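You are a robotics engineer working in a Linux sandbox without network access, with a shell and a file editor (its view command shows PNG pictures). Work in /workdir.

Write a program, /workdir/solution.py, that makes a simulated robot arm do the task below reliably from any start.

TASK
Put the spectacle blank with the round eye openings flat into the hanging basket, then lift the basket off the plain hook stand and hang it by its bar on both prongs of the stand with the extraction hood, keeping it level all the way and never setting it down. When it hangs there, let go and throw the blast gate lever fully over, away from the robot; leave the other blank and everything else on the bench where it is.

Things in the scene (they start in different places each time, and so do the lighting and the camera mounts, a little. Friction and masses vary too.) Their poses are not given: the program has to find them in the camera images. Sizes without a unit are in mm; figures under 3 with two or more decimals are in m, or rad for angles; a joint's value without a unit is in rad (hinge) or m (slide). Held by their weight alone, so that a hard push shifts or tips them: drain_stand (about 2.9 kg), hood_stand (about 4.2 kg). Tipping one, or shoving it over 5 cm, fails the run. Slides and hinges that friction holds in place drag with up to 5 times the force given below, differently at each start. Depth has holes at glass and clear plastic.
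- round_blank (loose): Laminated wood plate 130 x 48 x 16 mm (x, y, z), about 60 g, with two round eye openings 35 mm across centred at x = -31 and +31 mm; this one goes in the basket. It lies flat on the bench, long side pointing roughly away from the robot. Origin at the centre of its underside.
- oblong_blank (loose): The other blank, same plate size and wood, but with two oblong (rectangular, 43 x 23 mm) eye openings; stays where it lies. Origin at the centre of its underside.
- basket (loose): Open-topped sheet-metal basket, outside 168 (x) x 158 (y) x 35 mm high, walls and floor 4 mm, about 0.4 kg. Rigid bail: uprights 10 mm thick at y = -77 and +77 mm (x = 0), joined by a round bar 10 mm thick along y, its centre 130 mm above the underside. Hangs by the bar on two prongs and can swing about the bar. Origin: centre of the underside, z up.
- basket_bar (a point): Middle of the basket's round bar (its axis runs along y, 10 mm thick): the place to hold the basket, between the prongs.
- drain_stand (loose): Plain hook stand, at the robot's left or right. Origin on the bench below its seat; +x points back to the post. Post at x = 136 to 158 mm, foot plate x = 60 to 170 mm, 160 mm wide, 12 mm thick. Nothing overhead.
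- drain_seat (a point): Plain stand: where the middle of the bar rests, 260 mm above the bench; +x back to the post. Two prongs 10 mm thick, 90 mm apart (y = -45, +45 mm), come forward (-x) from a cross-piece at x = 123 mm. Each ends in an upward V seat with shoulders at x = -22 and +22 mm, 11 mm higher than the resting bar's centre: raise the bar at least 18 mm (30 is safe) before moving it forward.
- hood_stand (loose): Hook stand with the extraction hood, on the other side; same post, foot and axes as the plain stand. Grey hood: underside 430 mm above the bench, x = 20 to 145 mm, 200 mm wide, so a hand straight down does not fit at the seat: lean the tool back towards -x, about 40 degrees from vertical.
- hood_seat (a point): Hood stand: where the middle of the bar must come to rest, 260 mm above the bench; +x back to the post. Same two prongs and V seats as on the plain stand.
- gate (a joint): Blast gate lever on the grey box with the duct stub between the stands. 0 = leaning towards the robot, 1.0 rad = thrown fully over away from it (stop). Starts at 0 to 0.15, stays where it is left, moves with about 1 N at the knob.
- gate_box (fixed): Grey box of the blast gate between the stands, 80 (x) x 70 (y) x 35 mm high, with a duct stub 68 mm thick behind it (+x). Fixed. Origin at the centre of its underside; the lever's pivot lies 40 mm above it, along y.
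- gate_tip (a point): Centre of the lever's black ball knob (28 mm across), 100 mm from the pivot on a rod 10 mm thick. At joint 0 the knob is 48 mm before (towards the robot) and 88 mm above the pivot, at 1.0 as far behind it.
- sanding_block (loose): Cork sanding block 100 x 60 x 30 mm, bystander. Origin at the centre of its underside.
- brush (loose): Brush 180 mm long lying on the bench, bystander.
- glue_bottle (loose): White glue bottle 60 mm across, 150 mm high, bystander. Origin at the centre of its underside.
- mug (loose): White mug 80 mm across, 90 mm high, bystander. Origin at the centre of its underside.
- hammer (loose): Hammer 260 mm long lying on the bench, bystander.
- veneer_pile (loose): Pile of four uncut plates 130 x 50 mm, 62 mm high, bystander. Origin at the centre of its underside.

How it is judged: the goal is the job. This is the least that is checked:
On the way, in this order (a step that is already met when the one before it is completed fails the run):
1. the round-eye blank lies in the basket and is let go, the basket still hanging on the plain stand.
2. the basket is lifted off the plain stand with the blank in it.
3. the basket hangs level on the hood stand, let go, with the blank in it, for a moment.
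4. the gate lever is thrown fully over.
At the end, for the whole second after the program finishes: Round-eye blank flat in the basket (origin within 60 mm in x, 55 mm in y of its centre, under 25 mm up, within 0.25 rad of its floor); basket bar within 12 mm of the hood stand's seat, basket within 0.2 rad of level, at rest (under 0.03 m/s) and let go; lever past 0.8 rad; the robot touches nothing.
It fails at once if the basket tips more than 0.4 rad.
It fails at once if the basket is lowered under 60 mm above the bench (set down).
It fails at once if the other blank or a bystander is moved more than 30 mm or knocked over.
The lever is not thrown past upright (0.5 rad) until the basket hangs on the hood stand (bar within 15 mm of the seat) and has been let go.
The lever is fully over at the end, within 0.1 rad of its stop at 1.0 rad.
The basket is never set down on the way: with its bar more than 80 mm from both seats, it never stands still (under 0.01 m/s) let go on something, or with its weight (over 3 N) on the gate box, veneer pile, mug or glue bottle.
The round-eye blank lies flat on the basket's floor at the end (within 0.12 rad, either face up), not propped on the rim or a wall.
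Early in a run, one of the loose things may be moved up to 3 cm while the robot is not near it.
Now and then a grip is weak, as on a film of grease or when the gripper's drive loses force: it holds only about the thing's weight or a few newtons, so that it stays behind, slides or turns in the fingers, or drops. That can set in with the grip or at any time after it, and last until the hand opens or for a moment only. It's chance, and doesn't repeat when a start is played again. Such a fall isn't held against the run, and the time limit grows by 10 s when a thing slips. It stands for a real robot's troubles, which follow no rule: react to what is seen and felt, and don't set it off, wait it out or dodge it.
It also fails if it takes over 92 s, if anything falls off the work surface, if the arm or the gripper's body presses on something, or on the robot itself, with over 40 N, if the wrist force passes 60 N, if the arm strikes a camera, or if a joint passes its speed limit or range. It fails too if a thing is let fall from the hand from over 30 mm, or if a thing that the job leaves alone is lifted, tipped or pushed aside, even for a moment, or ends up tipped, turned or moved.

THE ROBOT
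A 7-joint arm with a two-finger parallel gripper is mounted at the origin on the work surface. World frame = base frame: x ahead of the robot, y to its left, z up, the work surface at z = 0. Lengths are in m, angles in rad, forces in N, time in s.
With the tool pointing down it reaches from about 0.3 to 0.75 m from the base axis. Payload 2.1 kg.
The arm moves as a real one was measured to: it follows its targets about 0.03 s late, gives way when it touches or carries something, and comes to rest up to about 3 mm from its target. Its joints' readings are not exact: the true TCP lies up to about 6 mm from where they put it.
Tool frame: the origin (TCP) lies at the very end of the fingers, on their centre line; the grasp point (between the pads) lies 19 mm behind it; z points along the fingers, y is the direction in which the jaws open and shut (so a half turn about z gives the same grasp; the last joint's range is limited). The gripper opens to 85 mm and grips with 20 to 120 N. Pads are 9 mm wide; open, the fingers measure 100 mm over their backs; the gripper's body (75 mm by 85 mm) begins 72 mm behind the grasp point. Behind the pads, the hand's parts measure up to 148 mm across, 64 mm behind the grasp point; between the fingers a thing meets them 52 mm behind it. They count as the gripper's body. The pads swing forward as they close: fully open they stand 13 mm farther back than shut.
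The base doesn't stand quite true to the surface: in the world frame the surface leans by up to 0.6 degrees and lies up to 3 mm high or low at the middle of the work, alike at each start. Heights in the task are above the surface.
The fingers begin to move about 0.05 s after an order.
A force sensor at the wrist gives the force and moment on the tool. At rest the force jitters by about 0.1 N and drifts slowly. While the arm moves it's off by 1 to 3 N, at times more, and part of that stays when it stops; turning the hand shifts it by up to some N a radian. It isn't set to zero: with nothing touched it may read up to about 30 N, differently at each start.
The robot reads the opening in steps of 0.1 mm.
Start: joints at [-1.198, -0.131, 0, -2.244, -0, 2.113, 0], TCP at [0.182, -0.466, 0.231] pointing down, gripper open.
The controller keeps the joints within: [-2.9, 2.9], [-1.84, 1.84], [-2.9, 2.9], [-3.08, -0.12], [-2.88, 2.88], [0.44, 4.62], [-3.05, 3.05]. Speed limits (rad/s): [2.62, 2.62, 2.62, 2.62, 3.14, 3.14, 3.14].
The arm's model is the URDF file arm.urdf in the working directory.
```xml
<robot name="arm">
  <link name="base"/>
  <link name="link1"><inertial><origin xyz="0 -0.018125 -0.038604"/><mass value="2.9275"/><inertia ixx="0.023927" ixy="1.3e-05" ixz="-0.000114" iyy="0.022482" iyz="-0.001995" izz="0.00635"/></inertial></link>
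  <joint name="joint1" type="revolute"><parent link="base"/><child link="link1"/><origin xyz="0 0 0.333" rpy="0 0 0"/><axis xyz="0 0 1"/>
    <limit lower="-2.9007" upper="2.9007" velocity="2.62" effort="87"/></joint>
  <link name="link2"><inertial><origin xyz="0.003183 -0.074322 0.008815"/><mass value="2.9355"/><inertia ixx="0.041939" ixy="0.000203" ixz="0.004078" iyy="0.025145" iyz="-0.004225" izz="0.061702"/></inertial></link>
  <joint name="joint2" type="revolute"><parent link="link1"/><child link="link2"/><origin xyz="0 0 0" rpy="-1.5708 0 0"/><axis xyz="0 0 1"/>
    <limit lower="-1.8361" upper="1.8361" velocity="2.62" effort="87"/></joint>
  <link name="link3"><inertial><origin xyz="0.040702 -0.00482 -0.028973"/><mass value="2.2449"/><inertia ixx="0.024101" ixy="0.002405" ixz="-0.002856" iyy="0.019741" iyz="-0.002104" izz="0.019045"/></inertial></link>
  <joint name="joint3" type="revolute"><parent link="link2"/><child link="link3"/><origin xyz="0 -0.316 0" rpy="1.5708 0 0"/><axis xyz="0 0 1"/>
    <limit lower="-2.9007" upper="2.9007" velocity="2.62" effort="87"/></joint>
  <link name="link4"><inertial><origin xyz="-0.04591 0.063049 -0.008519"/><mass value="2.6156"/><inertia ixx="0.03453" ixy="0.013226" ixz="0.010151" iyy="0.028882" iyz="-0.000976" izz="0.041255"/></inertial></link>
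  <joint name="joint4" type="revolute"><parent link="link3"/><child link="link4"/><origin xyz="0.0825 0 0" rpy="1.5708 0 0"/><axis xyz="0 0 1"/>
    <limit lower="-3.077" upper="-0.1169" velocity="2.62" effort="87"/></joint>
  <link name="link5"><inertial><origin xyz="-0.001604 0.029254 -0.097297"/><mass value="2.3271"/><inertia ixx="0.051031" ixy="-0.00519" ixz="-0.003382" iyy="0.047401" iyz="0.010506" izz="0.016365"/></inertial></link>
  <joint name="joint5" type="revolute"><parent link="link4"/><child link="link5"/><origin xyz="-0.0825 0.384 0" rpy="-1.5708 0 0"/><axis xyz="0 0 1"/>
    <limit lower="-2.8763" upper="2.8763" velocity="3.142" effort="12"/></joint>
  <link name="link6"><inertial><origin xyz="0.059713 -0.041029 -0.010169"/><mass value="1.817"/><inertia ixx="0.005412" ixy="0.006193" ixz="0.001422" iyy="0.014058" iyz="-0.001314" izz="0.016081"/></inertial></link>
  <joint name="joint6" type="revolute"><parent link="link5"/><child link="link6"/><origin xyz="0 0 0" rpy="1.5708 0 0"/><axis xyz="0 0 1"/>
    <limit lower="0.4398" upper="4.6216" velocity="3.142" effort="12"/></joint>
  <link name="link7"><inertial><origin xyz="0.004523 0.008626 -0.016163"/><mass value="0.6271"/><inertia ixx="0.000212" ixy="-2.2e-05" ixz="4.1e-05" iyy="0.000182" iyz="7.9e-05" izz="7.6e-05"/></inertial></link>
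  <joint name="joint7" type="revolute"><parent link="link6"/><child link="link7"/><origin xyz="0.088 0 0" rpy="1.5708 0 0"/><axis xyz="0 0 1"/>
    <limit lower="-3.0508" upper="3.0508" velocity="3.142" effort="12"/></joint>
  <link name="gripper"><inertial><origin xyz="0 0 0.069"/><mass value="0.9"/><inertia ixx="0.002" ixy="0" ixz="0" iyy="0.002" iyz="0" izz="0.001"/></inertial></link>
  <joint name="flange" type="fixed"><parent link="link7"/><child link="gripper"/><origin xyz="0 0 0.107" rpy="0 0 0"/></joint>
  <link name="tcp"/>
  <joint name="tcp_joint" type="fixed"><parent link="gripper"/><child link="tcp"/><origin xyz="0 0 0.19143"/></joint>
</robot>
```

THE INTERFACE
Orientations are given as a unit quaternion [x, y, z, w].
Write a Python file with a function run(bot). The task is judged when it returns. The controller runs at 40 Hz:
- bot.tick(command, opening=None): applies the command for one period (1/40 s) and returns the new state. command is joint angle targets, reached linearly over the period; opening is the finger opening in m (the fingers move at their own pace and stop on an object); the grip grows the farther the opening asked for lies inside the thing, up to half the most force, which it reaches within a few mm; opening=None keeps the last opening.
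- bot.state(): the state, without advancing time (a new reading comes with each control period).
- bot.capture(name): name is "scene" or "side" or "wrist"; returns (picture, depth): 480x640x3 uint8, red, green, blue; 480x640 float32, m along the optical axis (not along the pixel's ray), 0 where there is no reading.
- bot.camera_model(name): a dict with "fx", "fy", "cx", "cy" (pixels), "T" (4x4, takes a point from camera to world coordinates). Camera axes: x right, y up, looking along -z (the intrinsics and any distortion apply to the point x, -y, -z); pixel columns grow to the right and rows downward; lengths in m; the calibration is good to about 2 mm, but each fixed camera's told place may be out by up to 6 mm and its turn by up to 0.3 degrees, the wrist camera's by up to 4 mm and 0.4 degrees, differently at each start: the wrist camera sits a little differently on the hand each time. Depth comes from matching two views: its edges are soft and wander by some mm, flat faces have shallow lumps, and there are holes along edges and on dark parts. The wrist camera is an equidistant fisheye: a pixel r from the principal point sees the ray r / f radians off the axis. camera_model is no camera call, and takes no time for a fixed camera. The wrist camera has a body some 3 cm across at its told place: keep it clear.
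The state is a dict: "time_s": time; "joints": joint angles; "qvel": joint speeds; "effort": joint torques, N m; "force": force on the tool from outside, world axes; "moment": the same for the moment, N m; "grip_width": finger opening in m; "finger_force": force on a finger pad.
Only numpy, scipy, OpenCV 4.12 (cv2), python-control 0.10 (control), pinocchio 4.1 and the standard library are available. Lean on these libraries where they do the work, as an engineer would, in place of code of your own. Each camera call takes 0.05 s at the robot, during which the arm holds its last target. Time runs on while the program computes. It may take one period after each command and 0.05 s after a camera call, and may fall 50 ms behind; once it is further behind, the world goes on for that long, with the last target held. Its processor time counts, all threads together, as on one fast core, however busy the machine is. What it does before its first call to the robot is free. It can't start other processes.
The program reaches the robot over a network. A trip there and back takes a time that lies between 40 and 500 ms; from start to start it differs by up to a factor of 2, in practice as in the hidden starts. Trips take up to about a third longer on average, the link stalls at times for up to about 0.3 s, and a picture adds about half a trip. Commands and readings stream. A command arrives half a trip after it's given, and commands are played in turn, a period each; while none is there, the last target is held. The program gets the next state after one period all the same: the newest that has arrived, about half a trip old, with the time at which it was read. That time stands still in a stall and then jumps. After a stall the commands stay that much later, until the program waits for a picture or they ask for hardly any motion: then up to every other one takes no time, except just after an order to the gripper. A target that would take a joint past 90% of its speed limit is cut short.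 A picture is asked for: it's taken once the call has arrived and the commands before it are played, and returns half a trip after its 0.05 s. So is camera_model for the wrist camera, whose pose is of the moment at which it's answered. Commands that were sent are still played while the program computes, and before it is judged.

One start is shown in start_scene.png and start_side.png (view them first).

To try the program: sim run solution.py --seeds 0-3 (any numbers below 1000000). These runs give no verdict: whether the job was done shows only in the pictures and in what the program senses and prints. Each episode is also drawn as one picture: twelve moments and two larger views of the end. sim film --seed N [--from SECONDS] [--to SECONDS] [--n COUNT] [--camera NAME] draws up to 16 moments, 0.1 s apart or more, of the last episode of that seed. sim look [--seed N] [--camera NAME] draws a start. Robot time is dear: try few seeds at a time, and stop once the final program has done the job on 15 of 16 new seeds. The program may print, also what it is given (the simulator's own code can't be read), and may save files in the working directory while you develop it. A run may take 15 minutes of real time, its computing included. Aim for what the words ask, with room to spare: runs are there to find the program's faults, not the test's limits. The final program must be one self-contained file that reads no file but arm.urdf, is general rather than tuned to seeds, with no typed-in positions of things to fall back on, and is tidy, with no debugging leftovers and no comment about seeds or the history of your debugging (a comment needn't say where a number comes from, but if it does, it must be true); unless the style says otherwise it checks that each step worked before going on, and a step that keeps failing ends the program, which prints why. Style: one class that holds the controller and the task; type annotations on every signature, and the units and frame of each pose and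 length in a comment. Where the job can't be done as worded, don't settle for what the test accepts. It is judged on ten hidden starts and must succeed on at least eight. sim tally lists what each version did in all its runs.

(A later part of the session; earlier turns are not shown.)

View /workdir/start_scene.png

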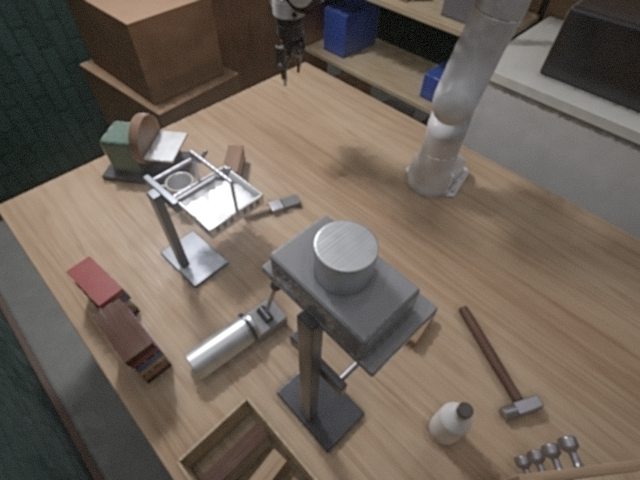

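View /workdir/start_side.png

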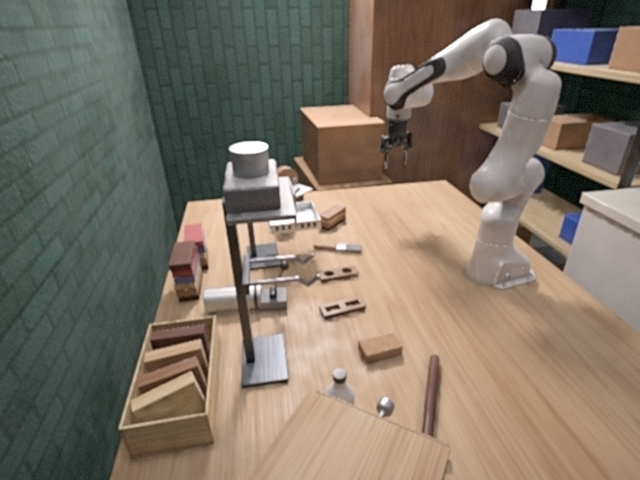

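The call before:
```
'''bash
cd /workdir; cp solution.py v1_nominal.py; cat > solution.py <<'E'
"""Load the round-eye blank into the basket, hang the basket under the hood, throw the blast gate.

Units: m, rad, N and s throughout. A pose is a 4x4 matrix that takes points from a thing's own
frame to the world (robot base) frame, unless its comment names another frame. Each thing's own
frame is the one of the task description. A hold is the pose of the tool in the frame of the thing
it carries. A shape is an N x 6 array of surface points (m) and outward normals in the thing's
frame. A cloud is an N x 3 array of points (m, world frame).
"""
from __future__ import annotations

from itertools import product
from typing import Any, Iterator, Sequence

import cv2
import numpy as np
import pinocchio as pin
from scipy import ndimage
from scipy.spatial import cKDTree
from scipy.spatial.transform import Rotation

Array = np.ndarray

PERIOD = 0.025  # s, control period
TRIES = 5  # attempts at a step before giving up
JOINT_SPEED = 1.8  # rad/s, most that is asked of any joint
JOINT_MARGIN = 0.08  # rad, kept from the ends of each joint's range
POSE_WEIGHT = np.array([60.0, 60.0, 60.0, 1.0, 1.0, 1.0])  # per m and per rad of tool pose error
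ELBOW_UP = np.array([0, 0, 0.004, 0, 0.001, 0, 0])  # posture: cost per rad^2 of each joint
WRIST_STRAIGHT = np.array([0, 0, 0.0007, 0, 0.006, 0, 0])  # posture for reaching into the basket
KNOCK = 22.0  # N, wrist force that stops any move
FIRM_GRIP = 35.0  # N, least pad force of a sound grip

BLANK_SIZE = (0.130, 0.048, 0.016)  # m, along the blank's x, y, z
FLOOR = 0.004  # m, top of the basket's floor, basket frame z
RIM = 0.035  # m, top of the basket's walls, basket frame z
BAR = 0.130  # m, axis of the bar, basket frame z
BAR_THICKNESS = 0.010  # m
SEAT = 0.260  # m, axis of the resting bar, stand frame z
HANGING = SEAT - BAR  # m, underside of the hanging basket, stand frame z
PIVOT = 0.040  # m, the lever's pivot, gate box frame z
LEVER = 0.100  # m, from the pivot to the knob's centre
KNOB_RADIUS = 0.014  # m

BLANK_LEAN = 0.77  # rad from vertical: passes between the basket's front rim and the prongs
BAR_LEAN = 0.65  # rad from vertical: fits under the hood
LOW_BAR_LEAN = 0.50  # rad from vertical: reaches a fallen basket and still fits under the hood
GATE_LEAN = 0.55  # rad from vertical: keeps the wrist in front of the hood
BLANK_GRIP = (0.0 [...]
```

```text
seed 3: ran (44.74 s, 1.36 s of it while the program computed)
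  peaks (forces smoothed over 0.04 s; joint_speed as a share of its limit): {'wrist_N': 12.26, 'joint_speed': 0.61}
  printed:
    DBG [(array([0.606, 0.24 , 0.   ]), 0.06), (array([ 0.606, -0.252,  0.   ]), -0.06), (array([0.666, 0.036, 0.   ]), -0.12)]
    DBG [135.  52.] 391 92
    DBG [132.  49.] 821 59
    DBG blank [0.5106 0.0966 0.0033] 0.289 0.022
    DBG cand 0.77 0.0 0 0.1 0
      7.9 s  grip of 44.9 mm and 63 N
    DBG locate basket [0.6071 0.2472 0.1358] 0.034 0.019 190
    DBG hold blank [ 0.0019 -0.      0.0018] [ 0.     0.001 -0.   ] 59
    DBG hold blank [-0.0017 -0.     -0.0005] [-0. -0.  0.] 62
    DBG stop 16.15 [-0.5 -0.4  2.1] [-0.0007 -0.0004  0.0023]
    DBG locate basket [0.6071 0.2442 0.1345] 0.036 0.011 409
    DBG in basket 837 4
     20.3 s  the blank lies in the basket
     23.2 s  grip of 6.6 mm and 59 N
     24.2 s  lifted 4.6 N
    DBG locate hood stand [ 0.6084 -0.2589  0.005 ] -0.098 0.0 242
    DBG hold basket [ 0.     -0.0007  0.0032] [0.002 0.009 0.002] 370
    DBG stop 32.02 [-2.2  1.2  2.7] [-0.0017  0.0009  0.006 ]
    DBG locate basket [ 0.6078 -0.2622  0.1338] -0.097 0.009 411
     34.8 s  bar 3 mm from the seat, basket 0.01 rad from level
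    DBG in basket 870 1
    DBG locate gate [0.677  0.0313 0.005 ] -0.065 0.0 107
    DBG knob [-0.0378  0.0018  0.1338] 11.3
    DBG stop 41.33 [-9.9  0.1  2.2] [-0.0069 -0.0005 -0.0031]
    DBG knob [0.0459 0.0015 0.1285] 11.7
     43.3 s  lever at 0.98 rad
     43.3 s  done
    LOG data/r_88238.pkl
seed 4: ran (45.93 s, 1.18 s of it while the program computed)
  peaks (forces smoothed over 0.04 s; joint_speed as a share of its limit): {'wrist_N': 10.0, 'joint_speed': 0.54}
  printed:
    DBG [(array([ 0.642, -0.246,  0.   ]), -0.0), (array([0.63 , 0.234, 0.   ]), -0.06), (array([0.696, 0.024, 0.   ]), -0.12)]
    DBG [132.  51.] 196 417
    DBG [ 50. 134.] 409 66
    DBG [133.  51.] 307 612
    DBG [ 48. 132.] 763 182
    DBG blank [ 0.5446 -0.0656  0.0024] -0.071 0.021
    DBG cand 0.77 0.0 0 0.05 4
      7.7 s  grip of 45.1 mm and 64 N
    DBG locate basket [ 0.6519 -0.2456  0.1364] -0.122 0.028 154
    DBG hold blank [ 0.001  -0.      0.0016] [-0.     0.003  0.   ] 57
    DBG hold blank [-0.0015  0.      0.0006] [-0.    -0.003 -0.   ] 62
    DBG stop 15.88 [-0.7 -0.   2.2] [-0.0007  0.0006  0.0029]
    DBG locate basket [ 0.6528 -0.2434  0.1348] -0.121 0.02 405
    DBG in basket 853 1
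     20.2 s  the blank lies in the basket
     23.2 s  grip of 6.6 mm and 59 N
     24.1 s  lifted 4.5 N
    DBG locate hood stand [0.6307 0.2421 0.0049] -0.079 0.0 239
    DBG hold basket [-0.0016  0.0008  0.0038] [ 0.011  0.019 -0.002] 346
    DBG stop 31.93 [-2.  -0.5  3.1] [-0.0016 -0.0005  0.0055]
    DBG locate basket [0.6335 0.2425 0.1349] -0.086 0.017 389
     35.0 s  bar 2 mm from the seat, basket 0.02 rad from level
    DBG in basket 842 1
    DBG locate gate [0.7045 0.0307 0.0048] -0.128 0.0 110
    DBG knob [-0.0438  0.0013  0.1303] 11.3
    DBG knob [ 0.0457 -0.0002  0.1281] 13.1
     44.5 s  lever at 0.98 rad
     44.5 s  done
    LOG data/r_66490.pkl
seed 5: ran (44.96 s, 0.98 s of it while the program computed)
  peaks (forces smoothed over 0.04 s; joint_speed as a share of its limit): {'wrist_N': 9.91, 'joint_speed': 0.55}
  printed:
    DBG [(array([0.606, 0.234, 0.   ]), -0.06), (array([ 0.642, -0.234,  0.   ]), -0.0), (array([ 0.69 , -0.012,  0.   ]), -0.18)]
    DBG [134.  50.] 377 106
    DBG [133.  50.] 641 75
    DBG blank [0.5294 0.1011 0.0031] 0.224 0.019
    DBG cand 0.77 0.0 0 0.04 0
      7.8 s  grip of 45.1 mm and 63 N
    DBG locate basket [0.6036 0.2466 0.1348] -0.051 0.019 188
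    DBG hold blank [0.001  0.     0.0017] [-0.     0.004 -0.   ] 59
    DBG hold blank [-0.0012  0.      0.0001] [-0.     0.002  0.   ] 57
    DBG stop 16.18 [-1.  -0.6  2.4] [-0.0009 -0.0004  0.0016]
    DBG locate basket [0.6067 0.2435 0.1361] -0.055 0.019 400
    DBG in basket 820 1
     20.4 s  the blank lies in the basket
     23.4 s  grip of 6.6 mm and 59 N
     24.3 s  lifted 5.5 N
    DBG locate hood stand [ 0.644  -0.2265  0.0061] -0.134 0.0 228
    DBG hold basket [-0.0021 -0.0022  0.0041] [-0.017  0.016  0.002] 335
    DBG stop 32.18 [-1.9  0.4  3.3] [-0.0018  0.0008  0.0043]
    DBG locate basket [ 0.6461 -0.2288  0.1365] -0.13 0.015 406
     35.1 s  bar 2 mm from the seat, basket 0.02 rad from level
    DBG in basket 842 4
    DBG locate gate [ 0.6983 -0.0085  0.0053] -0.161 0.0 111
    DBG knob [-0.0409 -0.0016  0.1316] 11.3
    DBG knob [ 0.0459 -0.0019  0.1279] 13.1
     43.5 s  lever at 0.98 rad
     43.5 s  done
    LOG data/r_41277.pkl
seed 6: ran (48.17 s, 1.13 s of it while the program computed)
  peaks (forces smoothed over 0.04 s; joint_speed as a share of its limit): {'wrist_N': 13.11, 'joint_speed': 0.61}
  printed:
    DBG [(array([ 0.63 , -0.252,  0.   ]), -0.0), (array([0.648, 0.246, 0.   ]), -0.0), (array([ 0.69 , -0.024,  0.   ]), -0.0)]
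    DBG [ 51. 133.] 152 387
    DBG [132.  52.] 488 97
    DBG [ 51. 131.] 158 671
    DBG [133.  50.] 1006 250
    DBG blank [ 0.4896 -0.0993  0.0026] 0.183 0.021
    DBG cand 0.77 0.0 0 0.38 0
      8.7 s  grip of 45.1 mm and 63 N
    DBG locate basket [ 0.6311 -0.2548  0.1355] -0.038 0.023 159
    DBG hold blank [0.0011 0.     0.0009] [0.    0.009 0.   ] 56
    DBG hold blank [-0.0013  0.     -0.    ] [-0.    -0.001 -0.   ] 61
    DBG stop 17.86 [ 0.2 -0.2  2.1] [-0.0004  0.0003  0.0052]
    DBG locate basket [ 0.6304 -0.2538  0.1343] -0.034 0.017 419
    DBG in basket 808 0
     22.0 s  the blank lies in the basket
     25.0 s  grip of 6.6 mm and 59 N
     26.0 s  lifted 4.5 N
    DBG locate hood stand [0.6488 0.2561 0.0061] -0.036 0.0 236
    DBG hold basket [-0.0003  0.0008  0.004 ] [ 0.017  0.014 -0.   ] 360
    DBG stop 34.04 [-1.7 -0.4  3.2] [-0.0016 -0.0005  0.0054]
    DBG locate basket [0.6508 0.2562 0.1358] -0.041 0.016 400
     36.9 s  bar 1 mm from the seat, basket 0.02 rad from level
    DBG in basket 820 0
    DBG locate gate [ 0.7024 -0.0199  0.0066] 0.004 0.0 114
    DBG knob [-0.0402  0.001   0.1319] 11.7
    DBG stop 44.69 [-10.    0.2   1.3] [-0.0078  0.0011 -0.0027]
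    DBG knob [0.0454 0.0015 0.1276] 12.6
     46.8 s  lever at 0.98 rad
     46.8 s  done
    LOG data/r_16544.pkl
seed 3 drawn, picture: /workdir/pics/film_12_3.png
seed 4 drawn, picture: /workdir/pics/film_12_4.png
seed 5 drawn, picture: /workdir/pics/film_12_5.png
seed 6 drawn, picture: /workdir/pics/film_12_6.png
4 run
```

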